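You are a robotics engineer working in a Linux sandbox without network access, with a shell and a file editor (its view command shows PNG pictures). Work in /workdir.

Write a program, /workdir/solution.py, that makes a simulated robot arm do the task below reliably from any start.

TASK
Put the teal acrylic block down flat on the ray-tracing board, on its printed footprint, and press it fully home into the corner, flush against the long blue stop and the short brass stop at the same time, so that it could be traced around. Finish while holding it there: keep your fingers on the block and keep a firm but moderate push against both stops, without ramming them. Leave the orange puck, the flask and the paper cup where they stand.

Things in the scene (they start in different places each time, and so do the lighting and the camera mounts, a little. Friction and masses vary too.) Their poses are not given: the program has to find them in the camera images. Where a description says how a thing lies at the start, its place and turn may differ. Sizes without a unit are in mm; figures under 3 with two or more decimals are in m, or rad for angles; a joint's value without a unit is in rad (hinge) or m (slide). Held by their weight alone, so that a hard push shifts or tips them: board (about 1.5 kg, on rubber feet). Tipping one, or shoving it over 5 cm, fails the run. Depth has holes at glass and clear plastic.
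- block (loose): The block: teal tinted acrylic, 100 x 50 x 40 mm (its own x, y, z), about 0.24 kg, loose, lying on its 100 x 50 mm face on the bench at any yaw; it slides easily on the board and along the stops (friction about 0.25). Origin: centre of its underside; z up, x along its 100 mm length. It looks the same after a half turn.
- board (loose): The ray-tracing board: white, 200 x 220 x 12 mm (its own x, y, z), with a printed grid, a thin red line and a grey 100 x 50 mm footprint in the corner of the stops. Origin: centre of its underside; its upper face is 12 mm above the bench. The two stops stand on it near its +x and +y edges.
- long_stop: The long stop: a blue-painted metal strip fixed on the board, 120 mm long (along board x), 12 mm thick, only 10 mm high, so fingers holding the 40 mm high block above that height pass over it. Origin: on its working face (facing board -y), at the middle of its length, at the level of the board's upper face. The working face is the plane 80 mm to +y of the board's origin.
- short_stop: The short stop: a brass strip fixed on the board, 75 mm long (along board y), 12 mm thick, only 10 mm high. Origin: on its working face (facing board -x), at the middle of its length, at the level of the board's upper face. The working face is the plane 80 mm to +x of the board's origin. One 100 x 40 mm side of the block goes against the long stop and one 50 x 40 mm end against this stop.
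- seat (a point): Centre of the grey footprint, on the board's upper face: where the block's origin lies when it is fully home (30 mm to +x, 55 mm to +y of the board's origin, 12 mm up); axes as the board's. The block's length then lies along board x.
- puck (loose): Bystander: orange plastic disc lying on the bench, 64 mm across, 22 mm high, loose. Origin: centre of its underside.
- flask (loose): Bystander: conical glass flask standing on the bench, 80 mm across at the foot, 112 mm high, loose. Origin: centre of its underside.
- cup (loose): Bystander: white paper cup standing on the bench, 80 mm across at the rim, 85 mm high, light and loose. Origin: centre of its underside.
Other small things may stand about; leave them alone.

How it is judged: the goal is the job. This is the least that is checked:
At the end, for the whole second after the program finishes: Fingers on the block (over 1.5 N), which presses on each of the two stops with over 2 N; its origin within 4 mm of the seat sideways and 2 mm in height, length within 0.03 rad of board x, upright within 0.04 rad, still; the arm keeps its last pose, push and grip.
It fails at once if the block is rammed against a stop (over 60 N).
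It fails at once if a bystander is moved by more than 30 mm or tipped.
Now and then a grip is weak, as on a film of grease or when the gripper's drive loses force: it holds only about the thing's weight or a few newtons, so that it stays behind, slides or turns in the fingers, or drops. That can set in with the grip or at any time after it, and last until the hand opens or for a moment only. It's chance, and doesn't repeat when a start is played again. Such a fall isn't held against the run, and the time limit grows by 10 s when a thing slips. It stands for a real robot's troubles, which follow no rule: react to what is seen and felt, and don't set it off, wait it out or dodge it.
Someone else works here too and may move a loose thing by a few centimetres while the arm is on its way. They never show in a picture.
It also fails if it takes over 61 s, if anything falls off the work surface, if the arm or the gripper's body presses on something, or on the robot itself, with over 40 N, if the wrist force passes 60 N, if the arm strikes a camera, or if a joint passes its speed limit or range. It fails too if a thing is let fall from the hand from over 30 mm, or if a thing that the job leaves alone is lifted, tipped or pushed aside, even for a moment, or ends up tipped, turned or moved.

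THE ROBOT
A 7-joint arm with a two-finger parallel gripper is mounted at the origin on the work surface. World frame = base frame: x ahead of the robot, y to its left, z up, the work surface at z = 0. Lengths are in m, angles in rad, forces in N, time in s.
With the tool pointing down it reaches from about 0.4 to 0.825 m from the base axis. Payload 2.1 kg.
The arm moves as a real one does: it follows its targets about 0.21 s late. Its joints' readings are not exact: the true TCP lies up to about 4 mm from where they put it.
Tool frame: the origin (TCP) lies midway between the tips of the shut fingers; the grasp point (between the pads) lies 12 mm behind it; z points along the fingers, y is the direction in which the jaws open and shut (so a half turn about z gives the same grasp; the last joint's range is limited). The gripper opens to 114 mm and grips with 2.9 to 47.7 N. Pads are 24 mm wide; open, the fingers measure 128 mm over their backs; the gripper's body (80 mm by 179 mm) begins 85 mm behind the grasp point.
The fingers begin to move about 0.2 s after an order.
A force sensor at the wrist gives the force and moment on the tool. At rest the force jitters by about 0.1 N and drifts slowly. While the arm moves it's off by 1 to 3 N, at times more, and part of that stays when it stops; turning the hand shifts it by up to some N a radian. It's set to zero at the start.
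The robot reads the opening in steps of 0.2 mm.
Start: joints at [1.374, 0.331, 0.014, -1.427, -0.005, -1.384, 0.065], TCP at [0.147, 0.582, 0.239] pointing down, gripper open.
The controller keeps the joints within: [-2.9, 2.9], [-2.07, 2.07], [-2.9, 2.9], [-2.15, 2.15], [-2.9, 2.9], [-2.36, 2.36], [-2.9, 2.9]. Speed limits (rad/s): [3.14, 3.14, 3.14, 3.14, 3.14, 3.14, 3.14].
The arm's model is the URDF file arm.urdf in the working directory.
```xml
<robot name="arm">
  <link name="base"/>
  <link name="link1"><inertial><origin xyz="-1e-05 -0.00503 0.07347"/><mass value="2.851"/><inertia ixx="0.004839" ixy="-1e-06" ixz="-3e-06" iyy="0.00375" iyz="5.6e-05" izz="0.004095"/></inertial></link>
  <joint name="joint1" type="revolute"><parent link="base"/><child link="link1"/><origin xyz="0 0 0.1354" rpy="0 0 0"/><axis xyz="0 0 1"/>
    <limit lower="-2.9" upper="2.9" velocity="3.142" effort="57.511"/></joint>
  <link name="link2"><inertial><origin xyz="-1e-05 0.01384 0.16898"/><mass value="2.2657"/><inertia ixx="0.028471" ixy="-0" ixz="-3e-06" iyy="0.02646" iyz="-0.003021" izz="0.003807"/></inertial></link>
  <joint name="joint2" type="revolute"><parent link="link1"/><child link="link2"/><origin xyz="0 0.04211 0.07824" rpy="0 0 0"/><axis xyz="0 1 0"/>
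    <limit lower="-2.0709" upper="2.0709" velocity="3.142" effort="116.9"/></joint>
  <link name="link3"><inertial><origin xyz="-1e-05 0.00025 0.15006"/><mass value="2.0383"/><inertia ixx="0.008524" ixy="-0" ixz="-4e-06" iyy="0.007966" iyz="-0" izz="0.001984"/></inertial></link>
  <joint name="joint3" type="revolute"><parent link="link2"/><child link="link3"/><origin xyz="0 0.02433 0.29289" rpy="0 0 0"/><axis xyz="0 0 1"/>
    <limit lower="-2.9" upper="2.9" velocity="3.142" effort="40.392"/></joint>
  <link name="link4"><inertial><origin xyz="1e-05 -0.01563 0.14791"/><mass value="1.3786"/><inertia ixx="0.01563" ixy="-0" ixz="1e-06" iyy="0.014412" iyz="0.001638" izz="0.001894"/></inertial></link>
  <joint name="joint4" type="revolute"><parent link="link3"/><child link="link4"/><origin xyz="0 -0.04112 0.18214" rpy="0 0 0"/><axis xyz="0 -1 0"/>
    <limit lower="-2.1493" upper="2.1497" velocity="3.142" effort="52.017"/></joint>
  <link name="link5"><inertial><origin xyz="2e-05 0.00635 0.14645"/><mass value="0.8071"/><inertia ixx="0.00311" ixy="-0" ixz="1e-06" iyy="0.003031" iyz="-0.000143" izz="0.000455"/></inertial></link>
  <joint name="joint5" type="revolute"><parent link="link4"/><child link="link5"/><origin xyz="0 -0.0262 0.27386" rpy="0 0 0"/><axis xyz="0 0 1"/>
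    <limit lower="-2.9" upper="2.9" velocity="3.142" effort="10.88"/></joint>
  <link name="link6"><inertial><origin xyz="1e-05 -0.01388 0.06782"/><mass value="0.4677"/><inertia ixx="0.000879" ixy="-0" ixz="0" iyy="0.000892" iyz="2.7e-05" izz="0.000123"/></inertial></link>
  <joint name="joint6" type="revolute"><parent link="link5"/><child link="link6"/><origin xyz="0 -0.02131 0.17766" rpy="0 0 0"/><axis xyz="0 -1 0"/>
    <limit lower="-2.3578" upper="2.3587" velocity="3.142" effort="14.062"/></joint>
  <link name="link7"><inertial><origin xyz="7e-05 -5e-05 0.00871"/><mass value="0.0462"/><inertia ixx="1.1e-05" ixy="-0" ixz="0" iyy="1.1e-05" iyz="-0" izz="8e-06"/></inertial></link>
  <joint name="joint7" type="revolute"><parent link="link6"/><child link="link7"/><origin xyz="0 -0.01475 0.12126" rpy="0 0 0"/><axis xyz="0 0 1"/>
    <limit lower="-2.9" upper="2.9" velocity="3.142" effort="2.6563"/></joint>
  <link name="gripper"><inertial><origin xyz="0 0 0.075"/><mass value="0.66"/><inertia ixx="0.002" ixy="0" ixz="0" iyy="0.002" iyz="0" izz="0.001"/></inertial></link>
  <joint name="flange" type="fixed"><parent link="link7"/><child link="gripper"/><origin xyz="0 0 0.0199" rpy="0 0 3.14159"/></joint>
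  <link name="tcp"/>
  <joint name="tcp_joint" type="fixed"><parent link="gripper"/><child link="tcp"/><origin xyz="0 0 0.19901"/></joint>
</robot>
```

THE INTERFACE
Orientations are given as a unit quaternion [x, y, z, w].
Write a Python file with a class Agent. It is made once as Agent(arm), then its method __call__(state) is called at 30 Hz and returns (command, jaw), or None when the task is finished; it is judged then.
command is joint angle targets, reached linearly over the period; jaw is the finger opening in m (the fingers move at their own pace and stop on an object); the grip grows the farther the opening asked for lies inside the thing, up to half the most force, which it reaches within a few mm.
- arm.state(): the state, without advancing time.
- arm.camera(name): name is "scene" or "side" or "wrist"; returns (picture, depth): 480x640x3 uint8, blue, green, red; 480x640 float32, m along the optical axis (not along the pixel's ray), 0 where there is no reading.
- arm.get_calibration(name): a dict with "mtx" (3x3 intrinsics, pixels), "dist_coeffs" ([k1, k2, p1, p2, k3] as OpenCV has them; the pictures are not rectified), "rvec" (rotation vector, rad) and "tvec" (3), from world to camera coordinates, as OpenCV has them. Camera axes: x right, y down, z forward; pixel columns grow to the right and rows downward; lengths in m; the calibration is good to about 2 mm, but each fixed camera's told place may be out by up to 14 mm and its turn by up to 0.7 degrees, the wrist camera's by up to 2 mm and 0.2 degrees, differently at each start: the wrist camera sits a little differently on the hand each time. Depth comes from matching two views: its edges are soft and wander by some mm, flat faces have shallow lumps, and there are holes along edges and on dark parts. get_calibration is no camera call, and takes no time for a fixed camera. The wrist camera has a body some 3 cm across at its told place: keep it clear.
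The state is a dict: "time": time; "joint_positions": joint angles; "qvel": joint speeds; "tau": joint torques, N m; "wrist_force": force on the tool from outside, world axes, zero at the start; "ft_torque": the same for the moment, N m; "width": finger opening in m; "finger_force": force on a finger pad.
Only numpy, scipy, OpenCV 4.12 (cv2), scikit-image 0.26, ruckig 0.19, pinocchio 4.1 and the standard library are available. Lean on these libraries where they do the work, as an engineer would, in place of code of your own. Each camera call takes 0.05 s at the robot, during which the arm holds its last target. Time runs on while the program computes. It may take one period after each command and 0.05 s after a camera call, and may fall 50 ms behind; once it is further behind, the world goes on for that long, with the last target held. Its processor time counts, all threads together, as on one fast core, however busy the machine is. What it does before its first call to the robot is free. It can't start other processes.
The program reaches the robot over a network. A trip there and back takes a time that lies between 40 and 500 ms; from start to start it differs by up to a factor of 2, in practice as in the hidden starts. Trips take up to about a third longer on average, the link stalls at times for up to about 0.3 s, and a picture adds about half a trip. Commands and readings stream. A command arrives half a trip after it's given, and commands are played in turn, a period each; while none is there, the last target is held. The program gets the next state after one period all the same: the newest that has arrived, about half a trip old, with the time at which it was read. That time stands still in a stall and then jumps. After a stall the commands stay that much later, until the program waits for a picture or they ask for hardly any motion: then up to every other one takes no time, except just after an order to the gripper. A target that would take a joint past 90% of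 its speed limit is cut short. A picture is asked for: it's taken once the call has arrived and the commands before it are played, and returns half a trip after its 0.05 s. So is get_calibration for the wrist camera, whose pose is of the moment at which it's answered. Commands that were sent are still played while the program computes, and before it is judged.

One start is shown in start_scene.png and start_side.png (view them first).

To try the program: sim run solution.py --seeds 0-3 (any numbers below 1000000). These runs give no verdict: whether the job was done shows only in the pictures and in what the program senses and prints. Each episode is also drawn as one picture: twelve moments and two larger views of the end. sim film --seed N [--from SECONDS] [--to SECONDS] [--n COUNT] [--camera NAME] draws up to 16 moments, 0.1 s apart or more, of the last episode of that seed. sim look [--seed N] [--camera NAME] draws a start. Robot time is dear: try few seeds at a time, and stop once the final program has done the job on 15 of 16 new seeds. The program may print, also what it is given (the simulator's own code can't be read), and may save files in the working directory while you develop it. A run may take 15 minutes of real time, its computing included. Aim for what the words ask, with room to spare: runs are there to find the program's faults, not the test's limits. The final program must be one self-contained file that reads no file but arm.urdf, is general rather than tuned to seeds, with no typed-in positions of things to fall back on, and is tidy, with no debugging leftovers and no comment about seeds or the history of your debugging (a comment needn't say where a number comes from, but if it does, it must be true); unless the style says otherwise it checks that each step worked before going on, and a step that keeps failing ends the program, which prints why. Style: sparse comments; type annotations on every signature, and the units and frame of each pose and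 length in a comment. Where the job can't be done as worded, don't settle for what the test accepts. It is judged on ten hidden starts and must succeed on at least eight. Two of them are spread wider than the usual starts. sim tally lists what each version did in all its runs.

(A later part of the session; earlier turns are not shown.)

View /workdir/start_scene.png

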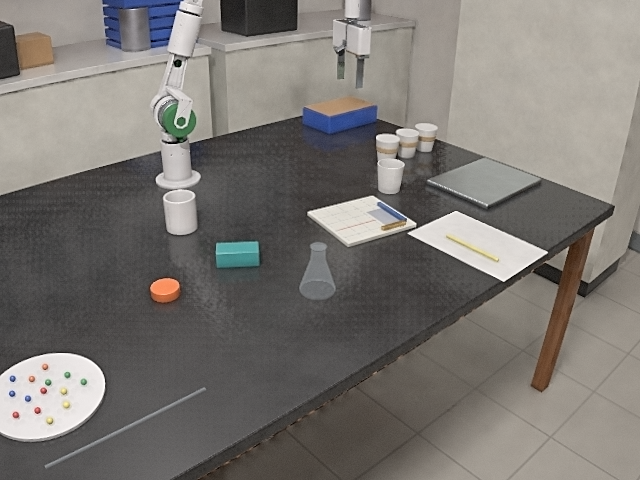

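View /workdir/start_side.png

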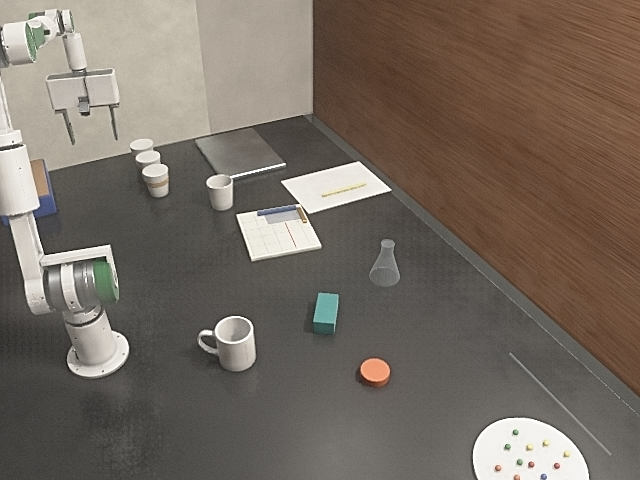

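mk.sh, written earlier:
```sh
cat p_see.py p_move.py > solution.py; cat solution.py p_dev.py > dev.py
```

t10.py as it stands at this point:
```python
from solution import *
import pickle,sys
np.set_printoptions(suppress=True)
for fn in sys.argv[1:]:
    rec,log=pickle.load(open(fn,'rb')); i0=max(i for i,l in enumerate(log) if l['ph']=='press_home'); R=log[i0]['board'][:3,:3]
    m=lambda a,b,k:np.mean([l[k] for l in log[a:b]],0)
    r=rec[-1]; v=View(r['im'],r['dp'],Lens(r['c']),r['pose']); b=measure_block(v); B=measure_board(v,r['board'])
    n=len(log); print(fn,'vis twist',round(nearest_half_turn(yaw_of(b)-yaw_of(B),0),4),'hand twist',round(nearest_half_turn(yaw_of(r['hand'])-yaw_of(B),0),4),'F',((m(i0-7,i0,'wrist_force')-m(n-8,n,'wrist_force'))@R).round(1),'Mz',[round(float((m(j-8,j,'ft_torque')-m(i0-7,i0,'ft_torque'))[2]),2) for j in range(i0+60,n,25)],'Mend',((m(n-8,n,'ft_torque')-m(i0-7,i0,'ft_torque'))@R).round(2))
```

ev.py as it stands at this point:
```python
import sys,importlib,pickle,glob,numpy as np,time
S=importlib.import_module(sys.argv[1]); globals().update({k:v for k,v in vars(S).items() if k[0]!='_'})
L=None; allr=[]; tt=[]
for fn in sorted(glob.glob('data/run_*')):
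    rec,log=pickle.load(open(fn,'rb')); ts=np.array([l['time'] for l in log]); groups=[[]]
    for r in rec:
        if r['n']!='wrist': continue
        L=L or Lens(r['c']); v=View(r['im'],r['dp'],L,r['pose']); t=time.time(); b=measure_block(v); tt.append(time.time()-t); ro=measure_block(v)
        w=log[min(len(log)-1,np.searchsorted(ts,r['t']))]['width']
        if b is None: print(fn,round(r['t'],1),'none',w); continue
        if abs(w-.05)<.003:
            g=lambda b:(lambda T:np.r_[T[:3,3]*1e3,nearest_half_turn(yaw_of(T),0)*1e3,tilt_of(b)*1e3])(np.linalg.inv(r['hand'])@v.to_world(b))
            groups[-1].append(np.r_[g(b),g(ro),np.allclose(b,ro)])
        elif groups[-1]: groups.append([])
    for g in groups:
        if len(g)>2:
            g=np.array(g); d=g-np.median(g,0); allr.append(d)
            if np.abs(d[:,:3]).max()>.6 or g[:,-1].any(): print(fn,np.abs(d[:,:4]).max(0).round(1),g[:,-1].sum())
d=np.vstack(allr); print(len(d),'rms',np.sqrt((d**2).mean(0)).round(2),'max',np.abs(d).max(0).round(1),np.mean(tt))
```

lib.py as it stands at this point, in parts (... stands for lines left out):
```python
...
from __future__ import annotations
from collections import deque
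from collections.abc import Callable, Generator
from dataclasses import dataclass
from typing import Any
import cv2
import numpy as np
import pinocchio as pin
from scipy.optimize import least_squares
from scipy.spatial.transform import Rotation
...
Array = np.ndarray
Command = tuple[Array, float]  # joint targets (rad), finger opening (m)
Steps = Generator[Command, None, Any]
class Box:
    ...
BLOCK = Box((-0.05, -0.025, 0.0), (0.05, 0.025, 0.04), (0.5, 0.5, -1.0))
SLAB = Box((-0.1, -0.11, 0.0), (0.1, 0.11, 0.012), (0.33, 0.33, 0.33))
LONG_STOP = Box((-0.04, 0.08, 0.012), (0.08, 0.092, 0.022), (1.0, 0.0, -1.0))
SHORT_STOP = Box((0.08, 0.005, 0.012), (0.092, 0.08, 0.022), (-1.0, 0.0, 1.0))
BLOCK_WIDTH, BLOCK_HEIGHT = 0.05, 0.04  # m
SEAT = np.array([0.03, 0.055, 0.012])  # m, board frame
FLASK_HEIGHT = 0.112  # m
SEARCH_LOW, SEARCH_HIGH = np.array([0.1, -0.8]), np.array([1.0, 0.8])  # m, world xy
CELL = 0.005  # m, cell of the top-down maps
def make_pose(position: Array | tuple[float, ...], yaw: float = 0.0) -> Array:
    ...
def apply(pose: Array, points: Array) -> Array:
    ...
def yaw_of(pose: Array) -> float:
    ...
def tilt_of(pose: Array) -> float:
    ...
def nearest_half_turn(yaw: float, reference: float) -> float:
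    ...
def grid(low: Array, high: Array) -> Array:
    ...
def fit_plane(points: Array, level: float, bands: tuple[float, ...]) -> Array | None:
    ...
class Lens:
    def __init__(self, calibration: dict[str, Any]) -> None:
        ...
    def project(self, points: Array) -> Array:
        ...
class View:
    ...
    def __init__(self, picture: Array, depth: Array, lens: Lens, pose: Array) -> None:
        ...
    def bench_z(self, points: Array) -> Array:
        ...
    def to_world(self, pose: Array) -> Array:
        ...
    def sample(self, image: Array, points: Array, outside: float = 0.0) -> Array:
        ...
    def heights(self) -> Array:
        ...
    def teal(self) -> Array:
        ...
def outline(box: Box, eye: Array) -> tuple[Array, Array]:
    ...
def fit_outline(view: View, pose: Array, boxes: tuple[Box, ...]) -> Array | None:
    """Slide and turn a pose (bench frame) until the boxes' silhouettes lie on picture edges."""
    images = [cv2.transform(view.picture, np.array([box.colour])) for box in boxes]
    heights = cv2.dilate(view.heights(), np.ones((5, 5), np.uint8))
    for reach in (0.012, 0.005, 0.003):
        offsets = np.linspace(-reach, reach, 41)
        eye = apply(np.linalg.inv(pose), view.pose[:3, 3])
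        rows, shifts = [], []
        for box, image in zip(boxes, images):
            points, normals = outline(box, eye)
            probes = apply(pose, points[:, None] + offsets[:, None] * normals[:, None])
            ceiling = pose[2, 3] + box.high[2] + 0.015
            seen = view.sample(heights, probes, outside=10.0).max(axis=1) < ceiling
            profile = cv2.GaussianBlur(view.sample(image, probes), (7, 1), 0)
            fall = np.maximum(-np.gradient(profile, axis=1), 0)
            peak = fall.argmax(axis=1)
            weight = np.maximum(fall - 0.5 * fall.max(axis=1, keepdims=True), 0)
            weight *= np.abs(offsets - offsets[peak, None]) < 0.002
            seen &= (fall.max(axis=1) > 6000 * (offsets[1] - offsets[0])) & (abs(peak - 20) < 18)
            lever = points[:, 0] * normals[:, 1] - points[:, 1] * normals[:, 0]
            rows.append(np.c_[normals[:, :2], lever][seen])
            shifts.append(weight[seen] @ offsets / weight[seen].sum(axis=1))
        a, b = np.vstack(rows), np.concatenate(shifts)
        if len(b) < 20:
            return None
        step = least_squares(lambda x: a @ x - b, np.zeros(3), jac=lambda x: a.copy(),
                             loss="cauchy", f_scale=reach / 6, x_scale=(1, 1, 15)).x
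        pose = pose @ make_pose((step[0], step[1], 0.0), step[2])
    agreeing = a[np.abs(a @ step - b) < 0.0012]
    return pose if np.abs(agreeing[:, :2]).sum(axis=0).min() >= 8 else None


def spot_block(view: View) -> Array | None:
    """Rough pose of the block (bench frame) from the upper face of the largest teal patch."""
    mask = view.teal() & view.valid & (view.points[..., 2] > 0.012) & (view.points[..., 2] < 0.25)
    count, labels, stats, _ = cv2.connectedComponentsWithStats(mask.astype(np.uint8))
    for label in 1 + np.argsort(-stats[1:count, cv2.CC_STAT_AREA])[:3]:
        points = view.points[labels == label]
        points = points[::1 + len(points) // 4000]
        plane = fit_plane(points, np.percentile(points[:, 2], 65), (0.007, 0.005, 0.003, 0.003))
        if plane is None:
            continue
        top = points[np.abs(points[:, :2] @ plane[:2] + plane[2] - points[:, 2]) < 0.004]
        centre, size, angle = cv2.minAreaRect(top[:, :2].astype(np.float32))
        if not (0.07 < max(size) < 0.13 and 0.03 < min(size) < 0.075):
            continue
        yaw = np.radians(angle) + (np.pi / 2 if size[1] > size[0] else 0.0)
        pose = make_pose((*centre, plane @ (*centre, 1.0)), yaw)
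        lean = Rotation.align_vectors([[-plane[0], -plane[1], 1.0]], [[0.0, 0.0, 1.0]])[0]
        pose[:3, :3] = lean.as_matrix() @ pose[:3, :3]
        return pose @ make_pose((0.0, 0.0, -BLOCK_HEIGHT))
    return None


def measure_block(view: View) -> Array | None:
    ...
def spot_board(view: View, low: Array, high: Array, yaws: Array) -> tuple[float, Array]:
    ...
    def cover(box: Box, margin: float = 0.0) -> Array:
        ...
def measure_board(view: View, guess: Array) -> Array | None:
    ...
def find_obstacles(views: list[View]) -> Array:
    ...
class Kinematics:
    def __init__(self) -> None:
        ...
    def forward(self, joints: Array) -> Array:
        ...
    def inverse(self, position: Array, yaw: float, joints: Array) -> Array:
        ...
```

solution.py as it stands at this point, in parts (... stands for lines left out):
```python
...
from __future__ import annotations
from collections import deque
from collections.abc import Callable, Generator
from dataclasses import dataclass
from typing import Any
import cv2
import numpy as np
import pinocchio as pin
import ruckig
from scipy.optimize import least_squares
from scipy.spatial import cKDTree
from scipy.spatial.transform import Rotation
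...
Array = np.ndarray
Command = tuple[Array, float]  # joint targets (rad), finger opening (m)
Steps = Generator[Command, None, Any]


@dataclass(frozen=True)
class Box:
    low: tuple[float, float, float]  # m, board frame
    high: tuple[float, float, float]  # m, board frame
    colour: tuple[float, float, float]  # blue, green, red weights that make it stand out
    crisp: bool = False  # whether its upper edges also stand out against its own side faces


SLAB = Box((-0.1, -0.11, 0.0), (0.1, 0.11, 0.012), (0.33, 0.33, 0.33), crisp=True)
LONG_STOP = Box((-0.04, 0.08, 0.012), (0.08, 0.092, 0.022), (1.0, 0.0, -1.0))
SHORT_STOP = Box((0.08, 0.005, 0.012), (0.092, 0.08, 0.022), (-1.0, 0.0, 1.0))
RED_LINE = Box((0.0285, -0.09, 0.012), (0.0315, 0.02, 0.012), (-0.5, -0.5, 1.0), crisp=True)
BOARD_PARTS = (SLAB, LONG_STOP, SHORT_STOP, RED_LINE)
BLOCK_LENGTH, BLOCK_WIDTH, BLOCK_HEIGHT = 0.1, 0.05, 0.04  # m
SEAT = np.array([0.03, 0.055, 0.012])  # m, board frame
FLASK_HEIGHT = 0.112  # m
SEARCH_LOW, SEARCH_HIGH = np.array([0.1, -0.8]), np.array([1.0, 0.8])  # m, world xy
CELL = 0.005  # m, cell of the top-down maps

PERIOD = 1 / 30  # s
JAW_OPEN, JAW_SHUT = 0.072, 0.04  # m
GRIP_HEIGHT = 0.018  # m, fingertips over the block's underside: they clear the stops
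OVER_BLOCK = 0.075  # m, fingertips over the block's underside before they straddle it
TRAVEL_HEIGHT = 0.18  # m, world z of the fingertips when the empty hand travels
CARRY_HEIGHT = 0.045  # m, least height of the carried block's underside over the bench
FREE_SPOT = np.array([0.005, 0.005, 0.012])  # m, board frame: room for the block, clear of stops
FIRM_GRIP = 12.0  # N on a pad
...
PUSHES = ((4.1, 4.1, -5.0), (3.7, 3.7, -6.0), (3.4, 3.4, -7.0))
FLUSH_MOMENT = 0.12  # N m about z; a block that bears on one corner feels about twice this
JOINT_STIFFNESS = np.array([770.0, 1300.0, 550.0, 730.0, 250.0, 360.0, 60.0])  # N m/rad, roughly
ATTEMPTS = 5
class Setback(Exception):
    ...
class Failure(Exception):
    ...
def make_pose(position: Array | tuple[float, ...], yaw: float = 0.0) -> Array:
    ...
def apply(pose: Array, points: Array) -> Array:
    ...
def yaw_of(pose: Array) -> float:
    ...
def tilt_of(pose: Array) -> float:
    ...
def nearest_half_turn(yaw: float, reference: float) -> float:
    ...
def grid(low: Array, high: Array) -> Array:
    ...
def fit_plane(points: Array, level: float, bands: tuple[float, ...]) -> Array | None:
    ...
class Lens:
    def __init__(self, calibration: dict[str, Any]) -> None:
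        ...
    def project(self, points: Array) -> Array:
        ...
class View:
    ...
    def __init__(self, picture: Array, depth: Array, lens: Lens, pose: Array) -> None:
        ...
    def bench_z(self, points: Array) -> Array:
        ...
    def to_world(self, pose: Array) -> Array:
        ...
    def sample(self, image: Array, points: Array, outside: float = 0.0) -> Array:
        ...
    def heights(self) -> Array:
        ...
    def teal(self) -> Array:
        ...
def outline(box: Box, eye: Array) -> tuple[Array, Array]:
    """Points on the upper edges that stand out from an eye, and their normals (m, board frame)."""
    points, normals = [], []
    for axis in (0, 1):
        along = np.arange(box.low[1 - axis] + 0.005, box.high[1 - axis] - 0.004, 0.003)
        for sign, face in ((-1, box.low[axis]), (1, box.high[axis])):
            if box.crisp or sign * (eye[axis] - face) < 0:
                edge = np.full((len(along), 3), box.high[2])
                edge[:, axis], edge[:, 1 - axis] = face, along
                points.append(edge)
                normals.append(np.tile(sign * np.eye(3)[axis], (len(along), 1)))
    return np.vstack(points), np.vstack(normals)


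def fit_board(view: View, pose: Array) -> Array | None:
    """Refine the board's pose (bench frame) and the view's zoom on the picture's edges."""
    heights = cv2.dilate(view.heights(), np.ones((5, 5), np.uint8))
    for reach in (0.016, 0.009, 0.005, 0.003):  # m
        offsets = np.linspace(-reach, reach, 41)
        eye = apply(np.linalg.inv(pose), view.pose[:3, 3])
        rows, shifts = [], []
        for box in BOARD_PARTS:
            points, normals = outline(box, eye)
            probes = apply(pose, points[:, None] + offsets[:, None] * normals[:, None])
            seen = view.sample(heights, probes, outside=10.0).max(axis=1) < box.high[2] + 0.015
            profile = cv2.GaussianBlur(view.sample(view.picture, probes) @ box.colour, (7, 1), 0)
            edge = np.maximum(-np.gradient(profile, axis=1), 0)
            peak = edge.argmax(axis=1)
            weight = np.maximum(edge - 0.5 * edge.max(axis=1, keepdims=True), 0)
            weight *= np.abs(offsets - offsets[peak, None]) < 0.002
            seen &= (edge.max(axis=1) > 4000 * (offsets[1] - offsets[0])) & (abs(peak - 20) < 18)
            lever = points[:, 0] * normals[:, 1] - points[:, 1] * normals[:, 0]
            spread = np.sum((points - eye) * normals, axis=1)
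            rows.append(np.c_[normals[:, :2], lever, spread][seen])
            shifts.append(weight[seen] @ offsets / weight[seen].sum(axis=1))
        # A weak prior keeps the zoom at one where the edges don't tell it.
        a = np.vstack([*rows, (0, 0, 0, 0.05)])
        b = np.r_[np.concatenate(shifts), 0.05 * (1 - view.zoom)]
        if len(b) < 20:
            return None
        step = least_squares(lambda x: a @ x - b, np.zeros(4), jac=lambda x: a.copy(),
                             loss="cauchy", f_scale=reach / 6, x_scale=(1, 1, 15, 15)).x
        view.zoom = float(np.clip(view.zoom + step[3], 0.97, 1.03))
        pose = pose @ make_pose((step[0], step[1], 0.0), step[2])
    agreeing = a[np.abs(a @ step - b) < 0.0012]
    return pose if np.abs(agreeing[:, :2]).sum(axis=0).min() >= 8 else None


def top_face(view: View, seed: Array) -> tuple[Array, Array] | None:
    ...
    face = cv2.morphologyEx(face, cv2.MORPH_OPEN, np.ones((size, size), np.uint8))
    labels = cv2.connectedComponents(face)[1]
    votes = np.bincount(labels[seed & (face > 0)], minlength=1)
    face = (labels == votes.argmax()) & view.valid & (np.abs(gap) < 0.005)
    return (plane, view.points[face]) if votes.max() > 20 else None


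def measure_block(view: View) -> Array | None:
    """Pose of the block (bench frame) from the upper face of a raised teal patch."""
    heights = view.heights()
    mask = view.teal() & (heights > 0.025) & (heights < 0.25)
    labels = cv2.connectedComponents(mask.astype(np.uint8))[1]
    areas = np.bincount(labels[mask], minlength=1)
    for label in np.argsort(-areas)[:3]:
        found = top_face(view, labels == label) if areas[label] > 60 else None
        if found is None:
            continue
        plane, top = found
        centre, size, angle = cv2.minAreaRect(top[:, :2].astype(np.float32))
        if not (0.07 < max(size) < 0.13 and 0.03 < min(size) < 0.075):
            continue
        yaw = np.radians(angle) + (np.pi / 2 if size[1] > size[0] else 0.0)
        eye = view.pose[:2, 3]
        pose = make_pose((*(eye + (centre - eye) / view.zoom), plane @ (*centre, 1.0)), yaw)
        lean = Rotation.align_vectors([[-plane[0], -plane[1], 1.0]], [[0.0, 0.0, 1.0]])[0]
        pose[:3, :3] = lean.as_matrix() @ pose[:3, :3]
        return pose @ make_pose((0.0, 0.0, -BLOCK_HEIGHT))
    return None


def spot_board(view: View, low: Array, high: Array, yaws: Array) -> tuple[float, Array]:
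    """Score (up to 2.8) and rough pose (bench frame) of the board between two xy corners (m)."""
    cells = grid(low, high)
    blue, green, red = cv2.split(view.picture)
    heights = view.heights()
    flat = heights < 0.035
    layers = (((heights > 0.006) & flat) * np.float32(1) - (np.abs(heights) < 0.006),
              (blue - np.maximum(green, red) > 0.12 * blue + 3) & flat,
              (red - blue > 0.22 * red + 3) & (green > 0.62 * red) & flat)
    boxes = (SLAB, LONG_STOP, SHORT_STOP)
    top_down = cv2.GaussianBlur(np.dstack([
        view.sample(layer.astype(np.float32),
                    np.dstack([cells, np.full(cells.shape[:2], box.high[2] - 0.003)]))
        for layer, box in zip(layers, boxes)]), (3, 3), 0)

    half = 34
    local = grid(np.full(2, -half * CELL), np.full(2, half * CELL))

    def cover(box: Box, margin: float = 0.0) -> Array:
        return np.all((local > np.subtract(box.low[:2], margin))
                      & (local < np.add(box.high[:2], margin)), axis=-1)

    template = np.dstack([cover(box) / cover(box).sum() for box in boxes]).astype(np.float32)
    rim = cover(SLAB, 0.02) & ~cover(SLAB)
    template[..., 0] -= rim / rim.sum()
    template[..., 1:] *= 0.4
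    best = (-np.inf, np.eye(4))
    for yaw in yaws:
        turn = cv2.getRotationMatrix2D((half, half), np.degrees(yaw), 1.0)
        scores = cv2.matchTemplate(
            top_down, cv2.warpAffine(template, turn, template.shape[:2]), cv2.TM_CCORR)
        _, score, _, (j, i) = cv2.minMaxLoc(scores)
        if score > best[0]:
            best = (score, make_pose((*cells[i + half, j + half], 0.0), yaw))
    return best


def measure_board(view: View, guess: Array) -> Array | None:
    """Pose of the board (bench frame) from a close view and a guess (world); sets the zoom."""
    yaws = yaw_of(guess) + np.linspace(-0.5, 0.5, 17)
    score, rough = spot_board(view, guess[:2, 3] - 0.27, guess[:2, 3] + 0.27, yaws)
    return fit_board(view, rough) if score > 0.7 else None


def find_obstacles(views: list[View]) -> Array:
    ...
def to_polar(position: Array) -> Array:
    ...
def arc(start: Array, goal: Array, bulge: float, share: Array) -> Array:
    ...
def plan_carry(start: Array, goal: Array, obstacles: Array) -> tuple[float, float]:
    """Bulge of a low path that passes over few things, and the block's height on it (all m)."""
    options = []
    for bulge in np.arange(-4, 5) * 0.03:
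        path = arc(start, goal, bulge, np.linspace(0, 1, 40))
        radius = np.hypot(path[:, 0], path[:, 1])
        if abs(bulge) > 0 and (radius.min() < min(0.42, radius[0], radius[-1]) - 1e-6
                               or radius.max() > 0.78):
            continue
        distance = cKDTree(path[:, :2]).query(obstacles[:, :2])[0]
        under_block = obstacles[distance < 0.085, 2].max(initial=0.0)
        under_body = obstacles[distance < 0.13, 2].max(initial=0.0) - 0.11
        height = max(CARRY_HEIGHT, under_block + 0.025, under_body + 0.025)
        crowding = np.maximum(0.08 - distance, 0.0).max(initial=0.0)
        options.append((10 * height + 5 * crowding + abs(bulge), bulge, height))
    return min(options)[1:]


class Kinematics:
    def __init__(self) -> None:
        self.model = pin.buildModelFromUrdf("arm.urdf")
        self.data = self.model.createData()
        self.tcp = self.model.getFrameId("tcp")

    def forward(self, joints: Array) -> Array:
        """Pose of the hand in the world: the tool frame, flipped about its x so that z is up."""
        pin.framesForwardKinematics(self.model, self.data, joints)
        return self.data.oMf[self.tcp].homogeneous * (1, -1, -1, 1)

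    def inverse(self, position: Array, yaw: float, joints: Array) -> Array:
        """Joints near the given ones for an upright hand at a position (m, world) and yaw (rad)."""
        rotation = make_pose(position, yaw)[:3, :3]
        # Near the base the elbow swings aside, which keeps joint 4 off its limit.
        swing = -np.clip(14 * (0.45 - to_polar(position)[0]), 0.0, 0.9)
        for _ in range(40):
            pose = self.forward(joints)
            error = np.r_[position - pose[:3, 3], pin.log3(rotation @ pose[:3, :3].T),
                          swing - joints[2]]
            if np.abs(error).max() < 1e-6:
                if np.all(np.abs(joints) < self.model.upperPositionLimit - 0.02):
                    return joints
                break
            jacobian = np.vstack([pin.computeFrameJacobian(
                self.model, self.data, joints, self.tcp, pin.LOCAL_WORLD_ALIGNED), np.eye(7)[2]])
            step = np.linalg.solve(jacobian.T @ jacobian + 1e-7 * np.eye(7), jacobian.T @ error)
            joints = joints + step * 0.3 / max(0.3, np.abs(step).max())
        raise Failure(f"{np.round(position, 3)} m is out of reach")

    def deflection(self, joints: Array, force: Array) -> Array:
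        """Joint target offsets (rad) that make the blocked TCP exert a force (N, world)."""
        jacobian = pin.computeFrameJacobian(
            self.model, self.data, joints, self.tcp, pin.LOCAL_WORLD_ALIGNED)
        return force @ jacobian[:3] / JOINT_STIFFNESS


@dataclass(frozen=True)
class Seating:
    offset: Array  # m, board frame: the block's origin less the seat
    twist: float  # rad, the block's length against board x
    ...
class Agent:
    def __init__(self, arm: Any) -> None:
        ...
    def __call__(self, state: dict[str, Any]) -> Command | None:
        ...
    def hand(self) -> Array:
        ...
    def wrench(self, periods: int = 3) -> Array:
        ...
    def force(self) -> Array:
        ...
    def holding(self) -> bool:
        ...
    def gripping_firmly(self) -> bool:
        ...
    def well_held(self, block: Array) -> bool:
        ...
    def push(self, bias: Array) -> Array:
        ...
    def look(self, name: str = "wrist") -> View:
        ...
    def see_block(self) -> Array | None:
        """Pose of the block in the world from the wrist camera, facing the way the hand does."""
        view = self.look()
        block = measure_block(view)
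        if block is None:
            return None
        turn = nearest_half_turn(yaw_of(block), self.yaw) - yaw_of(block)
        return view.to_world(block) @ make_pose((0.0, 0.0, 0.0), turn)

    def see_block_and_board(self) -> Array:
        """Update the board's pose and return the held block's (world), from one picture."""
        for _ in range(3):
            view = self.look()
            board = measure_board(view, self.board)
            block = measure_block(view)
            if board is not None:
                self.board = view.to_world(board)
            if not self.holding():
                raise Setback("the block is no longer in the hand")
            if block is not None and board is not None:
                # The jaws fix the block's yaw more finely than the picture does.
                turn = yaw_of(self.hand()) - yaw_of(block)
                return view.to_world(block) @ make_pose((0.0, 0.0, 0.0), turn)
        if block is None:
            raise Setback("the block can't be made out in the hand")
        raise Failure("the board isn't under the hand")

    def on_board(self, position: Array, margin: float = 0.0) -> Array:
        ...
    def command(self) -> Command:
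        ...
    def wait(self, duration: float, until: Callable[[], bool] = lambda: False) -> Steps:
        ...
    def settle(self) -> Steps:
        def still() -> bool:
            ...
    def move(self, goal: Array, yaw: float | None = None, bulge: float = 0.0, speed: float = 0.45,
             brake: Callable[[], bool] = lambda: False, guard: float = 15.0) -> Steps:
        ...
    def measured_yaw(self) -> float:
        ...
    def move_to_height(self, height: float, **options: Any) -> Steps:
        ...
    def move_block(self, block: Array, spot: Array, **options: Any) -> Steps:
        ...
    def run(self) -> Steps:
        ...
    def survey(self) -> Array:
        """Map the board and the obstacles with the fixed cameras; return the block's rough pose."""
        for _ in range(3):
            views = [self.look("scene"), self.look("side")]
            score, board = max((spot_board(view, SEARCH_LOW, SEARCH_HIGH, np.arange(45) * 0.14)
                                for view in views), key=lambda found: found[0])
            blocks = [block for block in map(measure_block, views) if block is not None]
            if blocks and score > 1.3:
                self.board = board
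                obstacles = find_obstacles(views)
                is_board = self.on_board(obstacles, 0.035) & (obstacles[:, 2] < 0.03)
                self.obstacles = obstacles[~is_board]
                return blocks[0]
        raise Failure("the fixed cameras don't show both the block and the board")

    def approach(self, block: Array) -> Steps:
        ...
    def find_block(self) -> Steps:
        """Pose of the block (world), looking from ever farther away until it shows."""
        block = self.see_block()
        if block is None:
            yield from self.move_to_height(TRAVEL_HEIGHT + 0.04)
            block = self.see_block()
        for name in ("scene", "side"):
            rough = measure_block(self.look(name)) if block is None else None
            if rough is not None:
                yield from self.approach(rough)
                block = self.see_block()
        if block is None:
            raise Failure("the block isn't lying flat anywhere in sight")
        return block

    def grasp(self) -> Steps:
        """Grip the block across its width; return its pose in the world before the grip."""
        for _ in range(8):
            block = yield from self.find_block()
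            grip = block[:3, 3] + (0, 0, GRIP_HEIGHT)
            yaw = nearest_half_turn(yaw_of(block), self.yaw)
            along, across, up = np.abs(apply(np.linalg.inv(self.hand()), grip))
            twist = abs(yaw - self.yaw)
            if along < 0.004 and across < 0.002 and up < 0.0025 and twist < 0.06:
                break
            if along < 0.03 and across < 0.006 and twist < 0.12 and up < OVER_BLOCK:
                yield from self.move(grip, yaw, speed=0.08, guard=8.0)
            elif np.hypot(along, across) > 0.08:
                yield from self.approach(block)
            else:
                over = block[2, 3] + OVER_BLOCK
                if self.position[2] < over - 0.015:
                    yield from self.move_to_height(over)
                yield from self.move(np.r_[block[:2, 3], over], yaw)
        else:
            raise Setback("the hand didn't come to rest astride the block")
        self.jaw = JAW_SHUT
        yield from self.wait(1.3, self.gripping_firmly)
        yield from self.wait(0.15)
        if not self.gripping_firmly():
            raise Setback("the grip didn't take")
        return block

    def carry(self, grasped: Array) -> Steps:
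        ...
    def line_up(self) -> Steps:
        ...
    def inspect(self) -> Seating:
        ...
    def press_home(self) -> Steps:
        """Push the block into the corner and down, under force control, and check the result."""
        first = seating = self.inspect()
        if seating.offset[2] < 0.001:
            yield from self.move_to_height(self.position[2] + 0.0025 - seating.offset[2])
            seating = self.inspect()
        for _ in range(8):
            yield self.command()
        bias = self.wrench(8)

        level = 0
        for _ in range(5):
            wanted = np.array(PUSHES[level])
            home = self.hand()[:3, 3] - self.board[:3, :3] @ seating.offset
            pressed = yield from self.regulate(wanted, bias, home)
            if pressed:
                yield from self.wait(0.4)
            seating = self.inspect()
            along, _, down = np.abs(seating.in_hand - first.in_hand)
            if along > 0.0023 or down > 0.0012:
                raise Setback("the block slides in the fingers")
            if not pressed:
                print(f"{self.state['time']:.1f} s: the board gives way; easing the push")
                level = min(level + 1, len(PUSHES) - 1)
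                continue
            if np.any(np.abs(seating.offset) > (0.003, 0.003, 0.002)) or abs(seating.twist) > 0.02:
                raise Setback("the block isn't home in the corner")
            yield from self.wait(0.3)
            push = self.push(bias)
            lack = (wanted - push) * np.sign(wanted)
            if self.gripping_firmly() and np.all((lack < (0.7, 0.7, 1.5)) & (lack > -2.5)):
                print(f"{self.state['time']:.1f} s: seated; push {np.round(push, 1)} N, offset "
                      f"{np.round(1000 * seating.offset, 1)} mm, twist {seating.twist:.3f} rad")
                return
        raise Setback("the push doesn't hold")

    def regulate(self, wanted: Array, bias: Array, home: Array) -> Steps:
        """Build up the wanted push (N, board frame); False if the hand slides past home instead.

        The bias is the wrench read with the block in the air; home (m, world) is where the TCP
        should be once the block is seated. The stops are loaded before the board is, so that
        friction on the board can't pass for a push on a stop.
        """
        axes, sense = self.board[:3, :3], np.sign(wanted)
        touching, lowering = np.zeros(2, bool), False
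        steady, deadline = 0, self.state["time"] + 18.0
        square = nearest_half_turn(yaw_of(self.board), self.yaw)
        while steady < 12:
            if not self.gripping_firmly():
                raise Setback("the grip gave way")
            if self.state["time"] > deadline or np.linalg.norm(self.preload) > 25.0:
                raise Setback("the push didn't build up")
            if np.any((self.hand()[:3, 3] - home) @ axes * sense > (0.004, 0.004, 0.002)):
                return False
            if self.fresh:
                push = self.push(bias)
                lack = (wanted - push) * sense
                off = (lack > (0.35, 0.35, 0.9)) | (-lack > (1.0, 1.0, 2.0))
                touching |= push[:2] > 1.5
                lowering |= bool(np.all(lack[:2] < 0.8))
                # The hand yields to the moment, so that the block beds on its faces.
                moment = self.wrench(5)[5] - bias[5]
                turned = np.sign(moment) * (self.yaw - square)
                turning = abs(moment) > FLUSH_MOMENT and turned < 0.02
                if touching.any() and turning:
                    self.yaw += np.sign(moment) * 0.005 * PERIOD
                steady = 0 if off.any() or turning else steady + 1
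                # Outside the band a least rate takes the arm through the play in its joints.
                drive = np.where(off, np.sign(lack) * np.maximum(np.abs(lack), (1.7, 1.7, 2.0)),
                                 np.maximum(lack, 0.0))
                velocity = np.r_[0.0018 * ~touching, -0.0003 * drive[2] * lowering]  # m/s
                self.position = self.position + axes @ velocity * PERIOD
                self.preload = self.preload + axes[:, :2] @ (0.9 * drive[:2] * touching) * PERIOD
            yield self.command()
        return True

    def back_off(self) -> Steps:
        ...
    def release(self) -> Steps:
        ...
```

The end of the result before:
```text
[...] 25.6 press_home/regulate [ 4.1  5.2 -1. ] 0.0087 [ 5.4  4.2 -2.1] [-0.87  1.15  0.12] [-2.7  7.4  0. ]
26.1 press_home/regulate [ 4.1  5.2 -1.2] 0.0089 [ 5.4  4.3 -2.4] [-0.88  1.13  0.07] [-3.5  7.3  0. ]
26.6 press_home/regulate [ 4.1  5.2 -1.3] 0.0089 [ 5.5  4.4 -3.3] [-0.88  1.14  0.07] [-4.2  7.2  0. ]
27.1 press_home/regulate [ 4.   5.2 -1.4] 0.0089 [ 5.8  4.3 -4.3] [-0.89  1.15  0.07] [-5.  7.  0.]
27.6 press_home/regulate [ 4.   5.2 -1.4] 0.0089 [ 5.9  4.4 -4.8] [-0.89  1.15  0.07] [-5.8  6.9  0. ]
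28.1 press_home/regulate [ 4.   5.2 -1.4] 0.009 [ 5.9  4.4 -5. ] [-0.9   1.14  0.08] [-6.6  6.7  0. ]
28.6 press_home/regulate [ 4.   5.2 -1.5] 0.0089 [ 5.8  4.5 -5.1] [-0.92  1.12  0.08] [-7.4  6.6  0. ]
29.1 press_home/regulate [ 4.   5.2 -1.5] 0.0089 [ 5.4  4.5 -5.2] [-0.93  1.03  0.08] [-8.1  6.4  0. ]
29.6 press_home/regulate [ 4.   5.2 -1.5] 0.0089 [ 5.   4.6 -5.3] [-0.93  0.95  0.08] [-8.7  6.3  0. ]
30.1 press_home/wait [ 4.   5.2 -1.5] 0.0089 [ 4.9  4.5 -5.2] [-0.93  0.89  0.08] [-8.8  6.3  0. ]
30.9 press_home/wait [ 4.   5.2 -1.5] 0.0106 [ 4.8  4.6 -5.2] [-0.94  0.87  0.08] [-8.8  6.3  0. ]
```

```bash
cd /workdir; sed 's/from solution/from old/' t9.py > t9o.py; python3 t9o.py data/run_032.pkl;python3 t9o.py data/run_029.pkl; python3 t10.py data/run_029.pkl data/run_031.pkl data/run_032.pkl
python3 -c "
import pickle,cv2,numpy as np
a=pickle.load(open('data/run_032.pkl','rb'))[0][-1]['im'];b=pickle.load(open('data/run_029.pkl','rb'))[0][-1]['im']
cv2.imwrite('m.png',cv2.resize(np.hstack([i[140:430,170:400] for i in (a,b,np.clip(128+3*(a.astype(int)-b),0,255).astype('u1'))]),None,fx=2.8,fy=2.8,interpolation=cv2.INTER_CUBIC))"
```

View /workdir/m.png

```text
13.2 inhand [  1.3  -0.9 -17.6] -0.0061 [ 0.002 -0.002] | board [568.9 111.8   0. ] 0.1884 [0. 0.] | rel [-30.7 -41.8  37.5] -0.0552 [ 0.003 -0.002] | hand 0.999
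14.6 inhand [  1.5  -0.9 -17.6] -0.0058 [ 0.002 -0.001] | board [569.2 111.5   0. ] 0.1873 [0. 0.] | rel [-3.6 -4.5 16.1] -0.0046 [ 0.001 -0.002] | hand 0.9996
15.8 inhand [  0.5   1.9 -17.6] -0.0123 [0.002 0.001] | board [569.3 111.6   0. ] 0.1877 [0. 0.] | rel [-4.1 -2.4  2.3] -0.0127 [0.002 0.001] | hand 0.9998
30.7 inhand [  0.3   0.6 -17.5] -0.0113 [ 0.    -0.002] | board [569.3 111.7   0. ] 0.1860 [0. 0.] | rel [-0.6  1.4  0.6] -0.0008 [0.005 0.003] | hand 1.0003
13.2 inhand [  0.4  -0.9 -17.6] 0.0039 [ 0.003 -0.003] | board [569.  111.7   0. ] 0.1885 [0. 0.] | rel [-31.9 -41.8  48.2] -0.0453 [ 0.003 -0.003] | hand 0.9991
14.7 inhand [  0.7  -0.8 -17.6] 0.0073 [ 0.003 -0.003] | board [569.3 111.6   0. ] 0.1876 [0. 0.] | rel [-3.7 -3.4 16.3] 0.0083 [ 0.001 -0.004] | hand 1.0
16.0 inhand [  0.6  -0.8 -17.6] 0.0040 [ 0.003 -0.002] | board [569.3 111.6   0. ] 0.1868 [0. 0.] | rel [-4.3 -3.9  1.8] 0.0051 [ 0.003 -0.002] | hand 0.9999
28.3 inhand [  0.8  -0.9 -17.6] 0.0037 [ 0.001 -0.002] | board [569.3 111.7   0. ] 0.1863 [0. 0.] | rel [ 0.6 -0.1  0.5] 0.0039 [0.005 0.002] | hand 0.9999
data/run_029.pkl vis twist 0.0282 hand twist 0.0002 F [ 5.   4.3 -5.4] Mz [0.0, 0.01, -0.04, 0.02, -0.01, -0.04, -0.05, -0.04, -0.04, -0.04, -0.03, -0.03, -0.03] Mend [-0.93  0.91 -0.03]
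data/run_031.pkl vis twist -0.0177 hand twist 0.0015 F [ 5.   4.4 -5.1] Mz [-0.0, 0.03, 0.06, 0.08, 0.08, 0.15, 0.07, 0.06, 0.03, 0.01, 0.01, 0.0] Mend [-1.09  1.    0.  ]
data/run_032.pkl vis twist -0.0066 hand twist 0.0106 F [ 4.8  4.6 -5.2] Mz [-0.0, 0.0, 0.18, 0.14, 0.09, 0.08, 0.11, 0.1, 0.09, 0.13, 0.08, 0.08, 0.08, 0.09, 0.08, 0.09] Mend [-0.93  0.88  0.09]
```

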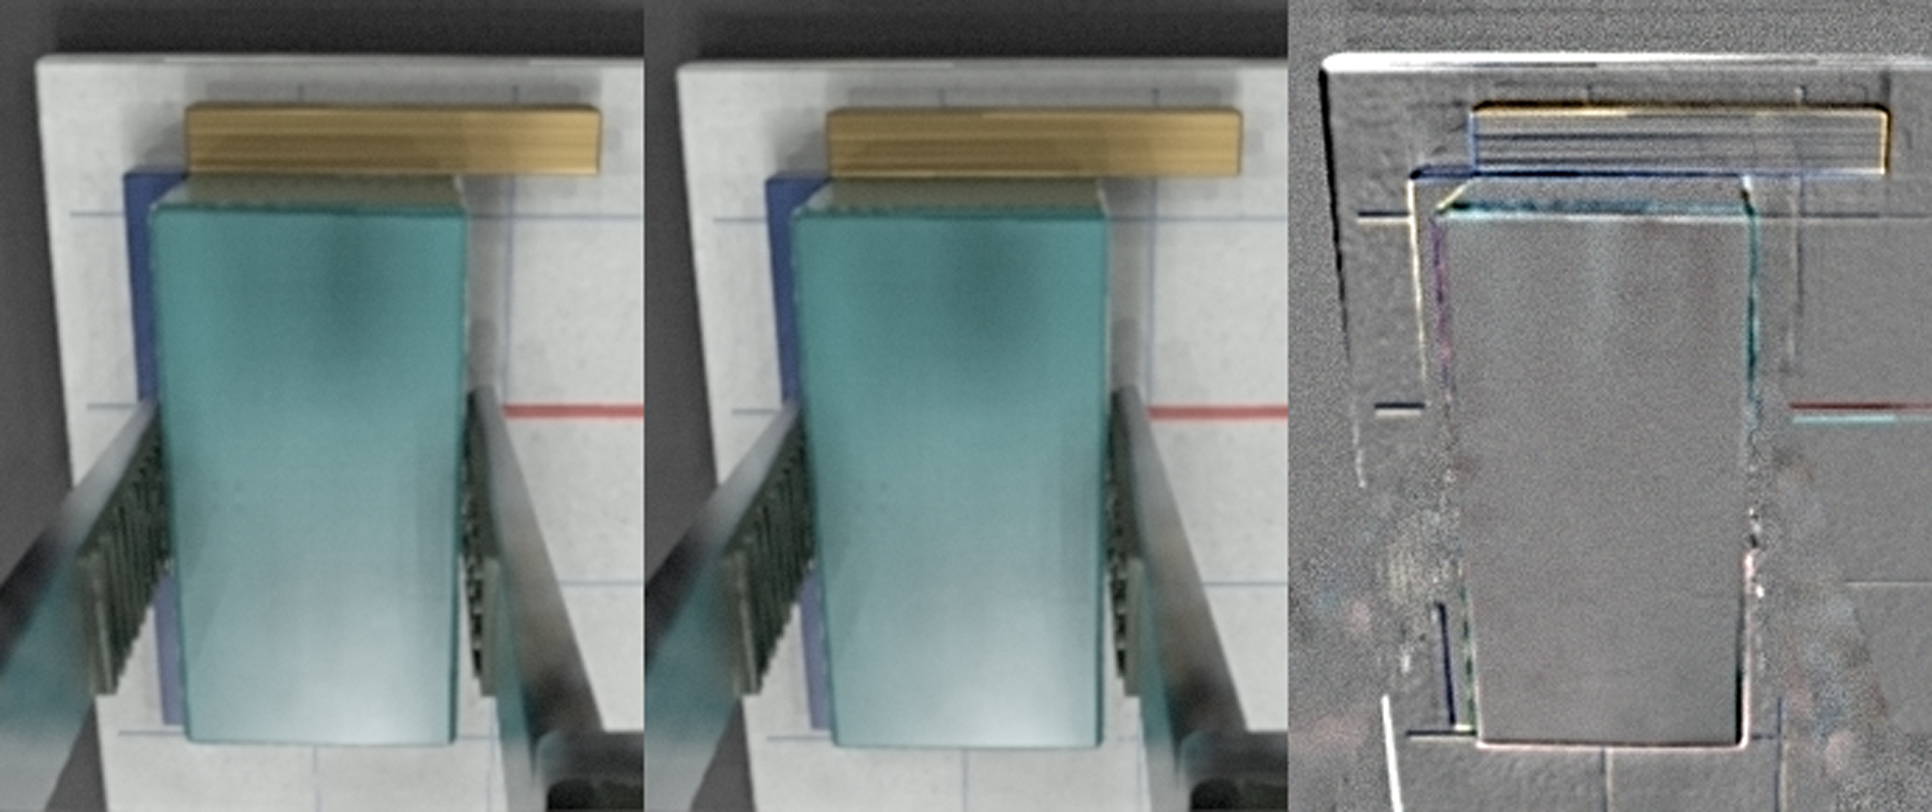

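```bash
cd /workdir; cp solution.py mid.py; python3 - <<'E'
s=open('p_see.py').read()
def rep(a,b):
    global s
    assert a in s,a
    s=s.replace(a,b)
rep("centre, size, angle = cv2.minAreaRect(top[:, :2].astype(np.float32))","centre, size, _ = cv2.minAreaRect(top[:, :2].astype(np.float32))")
rep("        yaw = np.radians(angle) + (np.pi / 2 if size[1] > size[0] else 0.0)\n",'''        # A pixel covers an area that grows with the cube of its depth.
        spread = np.cov(top[:, :2].T, aweights=apply(np.linalg.inv(view.pose), top)[:, 2] ** 3)
        yaw = 0.5 * np.arctan2(2 * spread[0, 1], spread[0, 0] - spread[1, 1])
''')
open('p_see.py','w').write(s)
E
sh mk.sh; cat > ev2.py <<'E'
import old,mid,solution as S,pickle,glob,numpy as np
L=None;D={}
for fn in sorted(glob.glob('data/run_*')):
    rec,log=pickle.load(open(fn,'rb')); ts=np.array([l['time'] for l in log])
    for r in rec:
        if r['n']!='wrist': continue
        L=L or S.Lens(r['c']); w=log[min(len(log)-1,np.searchsorted(ts,r['t']))]['width']
        y=[M.yaw_of(M.measure_block(M.View(r['im'],r['dp'],L,r['pose']))) for M in (old,mid,S)]
        z=r['hand'][2,3]; k='held' if w<.06 else 'high' if z>.12 else 'over' if z>.05 else 'low'
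        D.setdefault(k,[]).append([S.nearest_half_turn(a-y[0],0) for a in y[1:]])
for k,d in D.items(): d=np.array(d); print(k,len(d),d.mean(0).round(4),d.std(0).round(4),abs(d).max(0).round(3))
E
python3 ev2.py
```

```text
high 33 [-0.0051 -0.0014] [0.0113 0.0115] [0.034 0.027]
over 40 [-0.0008  0.0016] [0.0087 0.0081] [0.025 0.022]
low 43 [-0.0024 -0.0025] [0.0056 0.0054] [0.017 0.014]
held 169 [-0.0096 -0.0053] [0.0118 0.006 ] [0.044 0.019]
```

```bash
cd /workdir; python3 - <<'E'
s=open('p_see.py').read()
def rep(a,b):
    global s
    assert a in s,a
    s=s.replace(a,b)
rep("centre, size, _ =","centre, size, angle =")
rep(s[s.index("        # A pixel covers an area"):s.index("        eye = view.pose[:2, 3]")],"        yaw = np.radians(angle) + (np.pi / 2 if size[1] > size[0] else 0.0)\n")
rep("SLAB = Box(","BLOCK = Box((-0.05, -0.025, 0.0), (0.05, 0.025, 0.04), (0.0, 1.0, -1.0))\nSLAB = Box(")
rep("BLOCK_LENGTH, BLOCK_WIDTH, BLOCK_HEIGHT = 0.1, 0.05, 0.04  # m","BLOCK_LENGTH, BLOCK_WIDTH, BLOCK_HEIGHT = np.subtract(BLOCK.high, BLOCK.low)  # m")
rep("    low: tuple[float, float, float]  # m, board frame\n    high: tuple[float, float, float]  # m, board frame","    low: tuple[float, float, float]  # m, frame of the block or the board\n    high: tuple[float, float, float]  # m, same frame")
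rep("and their normals (m, board frame)","and their normals (m, box's frame)")
rep('''def fit_board(view: View, pose: Array) -> Array | None:
    """Refine the board's pose (bench frame) and the view's zoom on the picture's edges."""
''','''def fit_outline(view: View, pose: Array, boxes: tuple[Box, ...], reaches: tuple[float, ...],
                fit_zoom: bool = False) -> Array | None:
    """Slide and turn a pose (bench frame) until the boxes' outlines lie on the picture's edges.

    Each round looks for edges within one of the reaches (m) of the outlines.
    """
''')
rep("for reach in (0.016, 0.009, 0.005, 0.003):  # m","for reach in reaches:")
rep("for box in BOARD_PARTS:","for box in boxes:")
rep("            seen = view.sample(heights, probes, outside=10.0).max(axis=1) < box.high[2] + 0.015","            ceiling = pose[2, 3] + box.high[2] + 0.015\n            seen = view.sample(heights, probes, outside=10.0).max(axis=1) < ceiling")
rep("normals, axis=1)\n","normals, axis=1) * fit_zoom\n")
rep("0.05 * (1 - view.zoom)]","0.05 * (1 - view.zoom) * fit_zoom]")
rep("    return fit_board(view, rough) if score > 0.7 else None","    if score < 0.7:\n        return None\n    return fit_outline(view, rough, BOARD_PARTS, (0.016, 0.009, 0.005, 0.003), fit_zoom=True)")
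rep("def measure_block(view","def spot_block(view")
rep("def spot_board(",'''def measure_block(view: View) -> Array | None:
    """Pose of the block (bench frame) from a close view: place from depth, yaw from the picture."""
    rough = spot_block(view)
    fine = None if rough is None else fit_outline(view, rough, (BLOCK,), (0.006, 0.003, 0.003))
    if fine is not None and abs(np.sin(yaw_of(fine) - yaw_of(rough))) < 0.05:
        rough[:3, :3] = fine[:3, :3]
    return rough


def spot_board(''')
open('p_see.py','w').write(s)
s=open('p_move.py').read()
rep("map(measure_block, views)","map(spot_block, views)")
rep("measure_block(self.look(name))","spot_block(self.look(name))")
rep("            block = measure_block(view)\n            if board","            block = spot_block(view)\n            if board")
rep("up < 0.0025 and twist < 0.06","up < 0.0025 and twist < 0.03")
rep("turned < 0.02","turned < 0.03"); rep("or abs(seating.twist) > 0.02:","or abs(seating.twist) > 0.027:")
rep('''            if np.any(np.abs(seating.offset) > (0.003, 0.003, 0.002)) or abs(seating.twist) > 0.027:''','''            if np.any(np.abs([*seating.offset, seating.twist]) > (0.003, 0.003, 0.002, 0.027)):''')
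rep("twist: float  # rad, the block's length against board x","twist: float  # rad, the hand's x against the board's")
rep("# The jaws fix the block's yaw more finely than the picture does.","# Between the fingers, the jaws tell the block's yaw better than the picture.")
open('p_move.py','w').write(s)
E
sh mk.sh; awk 'length>100{print FILENAME": "FNR": "length}' solution.py; python3 ev2.py; python3 -m pyflakes solution.py 2>&1 | head -3; md5sum solution.py; sim run solution.py --seeds 200-207
```

```text
high 33 [-0.0051 -0.0001] [0.0113 0.0003] [0.034 0.001]
over 40 [-0.0008 -0.0007] [0.0087 0.004 ] [0.025 0.025]
low 43 [-0.0024 -0.    ] [0.0056 0.0002] [0.017 0.001]
held 169 [-0.0096  0.0006] [0.0118 0.0036] [0.044 0.026]
6298f9b1bbe17e908b40cc3255f7a07d  solution.py
seed 200: ran (26.51 s, 1.04 s of it while the program computed)
  peaks (forces smoothed over 0.04 s; joint_speed as a share of its limit): {'wrist_N': 8.06, 'joint_speed': 0.36}
  printed:
    25.2 s: seated; push [ 5.1  4.9 -5.4] N, offset [-0.1  1.2  0.4] mm, twist 0.000 rad
seed 201: ran (32.03 s, 0.9 s of it while the program computed)
  peaks (forces smoothed over 0.04 s; joint_speed as a share of its limit): {'wrist_N': 8.83, 'joint_speed': 0.28}
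  printed:
    9.0 s: the block stayed behind
    30.7 s: seated; push [ 4.9  5.1 -5.6] N, offset [-0.4  0.6 -0.4] mm, twist 0.005 rad
seed 202: ran (31.92 s, 0.98 s of it while the program computed)
  peaks (forces smoothed over 0.04 s; joint_speed as a share of its limit): {'wrist_N': 8.0, 'joint_speed': 0.24}
  printed:
    30.6 s: seated; push [ 4.6  5.  -5.8] N, offset [-0.8  0.9 -0.1] mm, twist 0.002 rad
seed 203: ran (26.85 s, 0.93 s of it while the program computed)
  peaks (forces smoothed over 0.04 s; joint_speed as a share of its limit): {'wrist_N': 8.2, 'joint_speed': 0.24}; upsets: ['block was moved 23 mm at 3.7 s']
  printed:
    25.5 s: seated; push [ 4.7  4.9 -5.6] N, offset [0.2 0.9 0.1] mm, twist 0.006 rad
seed 204: ran (28.12 s, 1.03 s of it while the program computed)
  peaks (forces smoothed over 0.04 s; joint_speed as a share of its limit): {'wrist_N': 8.32, 'joint_speed': 0.35}
  printed:
    26.8 s: seated; push [ 5.1  4.7 -6.2] N, offset [-0.7  1.2  0.2] mm, twist 0.002 rad
seed 205: ran (30.27 s, 0.92 s of it while the program computed)
  peaks (forces smoothed over 0.04 s; joint_speed as a share of its limit): {'wrist_N': 8.74, 'joint_speed': 0.22}; upsets: ['block was moved 21 mm at 3.6 s']
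  printed:
    28.9 s: seated; push [ 4.9  4.8 -5.7] N, offset [-0.4  1.  -0.4] mm, twist 0.004 rad
seed 206: ran (29.99 s, 0.93 s of it while the program computed)
  peaks (forces smoothed over 0.04 s; joint_speed as a share of its limit): {'wrist_N': 8.03, 'joint_speed': 0.21}; upsets: ['block was moved 22 mm at 4.2 s']
  printed:
    28.6 s: seated; push [ 4.9  5.  -5.5] N, offset [-0.3  1.   0. ] mm, twist 0.003 rad
seed 207: ran (28.34 s, 0.95 s of it while the program computed)
  peaks (forces smoothed over 0.04 s; joint_speed as a share of its limit): {'wrist_N': 8.3, 'joint_speed': 0.35}; upsets: ['block was moved 16 mm at 3.3 s']
  printed:
    27.0 s: seated; push [ 4.8  4.9 -5.8] N, offset [-0.4  1.3  0.2] mm, twist 0.004 rad
seed 200 drawn, picture: /workdir/pics/film_64_200.png
seed 201 drawn, picture: /workdir/pics/film_64_201.png
seed 202 drawn, picture: /workdir/pics/film_64_202.png
seed 203 drawn, picture: /workdir/pics/film_64_203.png
seed 204 drawn, picture: /workdir/pics/film_64_204.png
seed 205 drawn, picture: /workdir/pics/film_64_205.png
seed 206 drawn, picture: /workdir/pics/film_64_206.png
seed 207 drawn, picture: /workdir/pics/film_64_207.png
8 run
```

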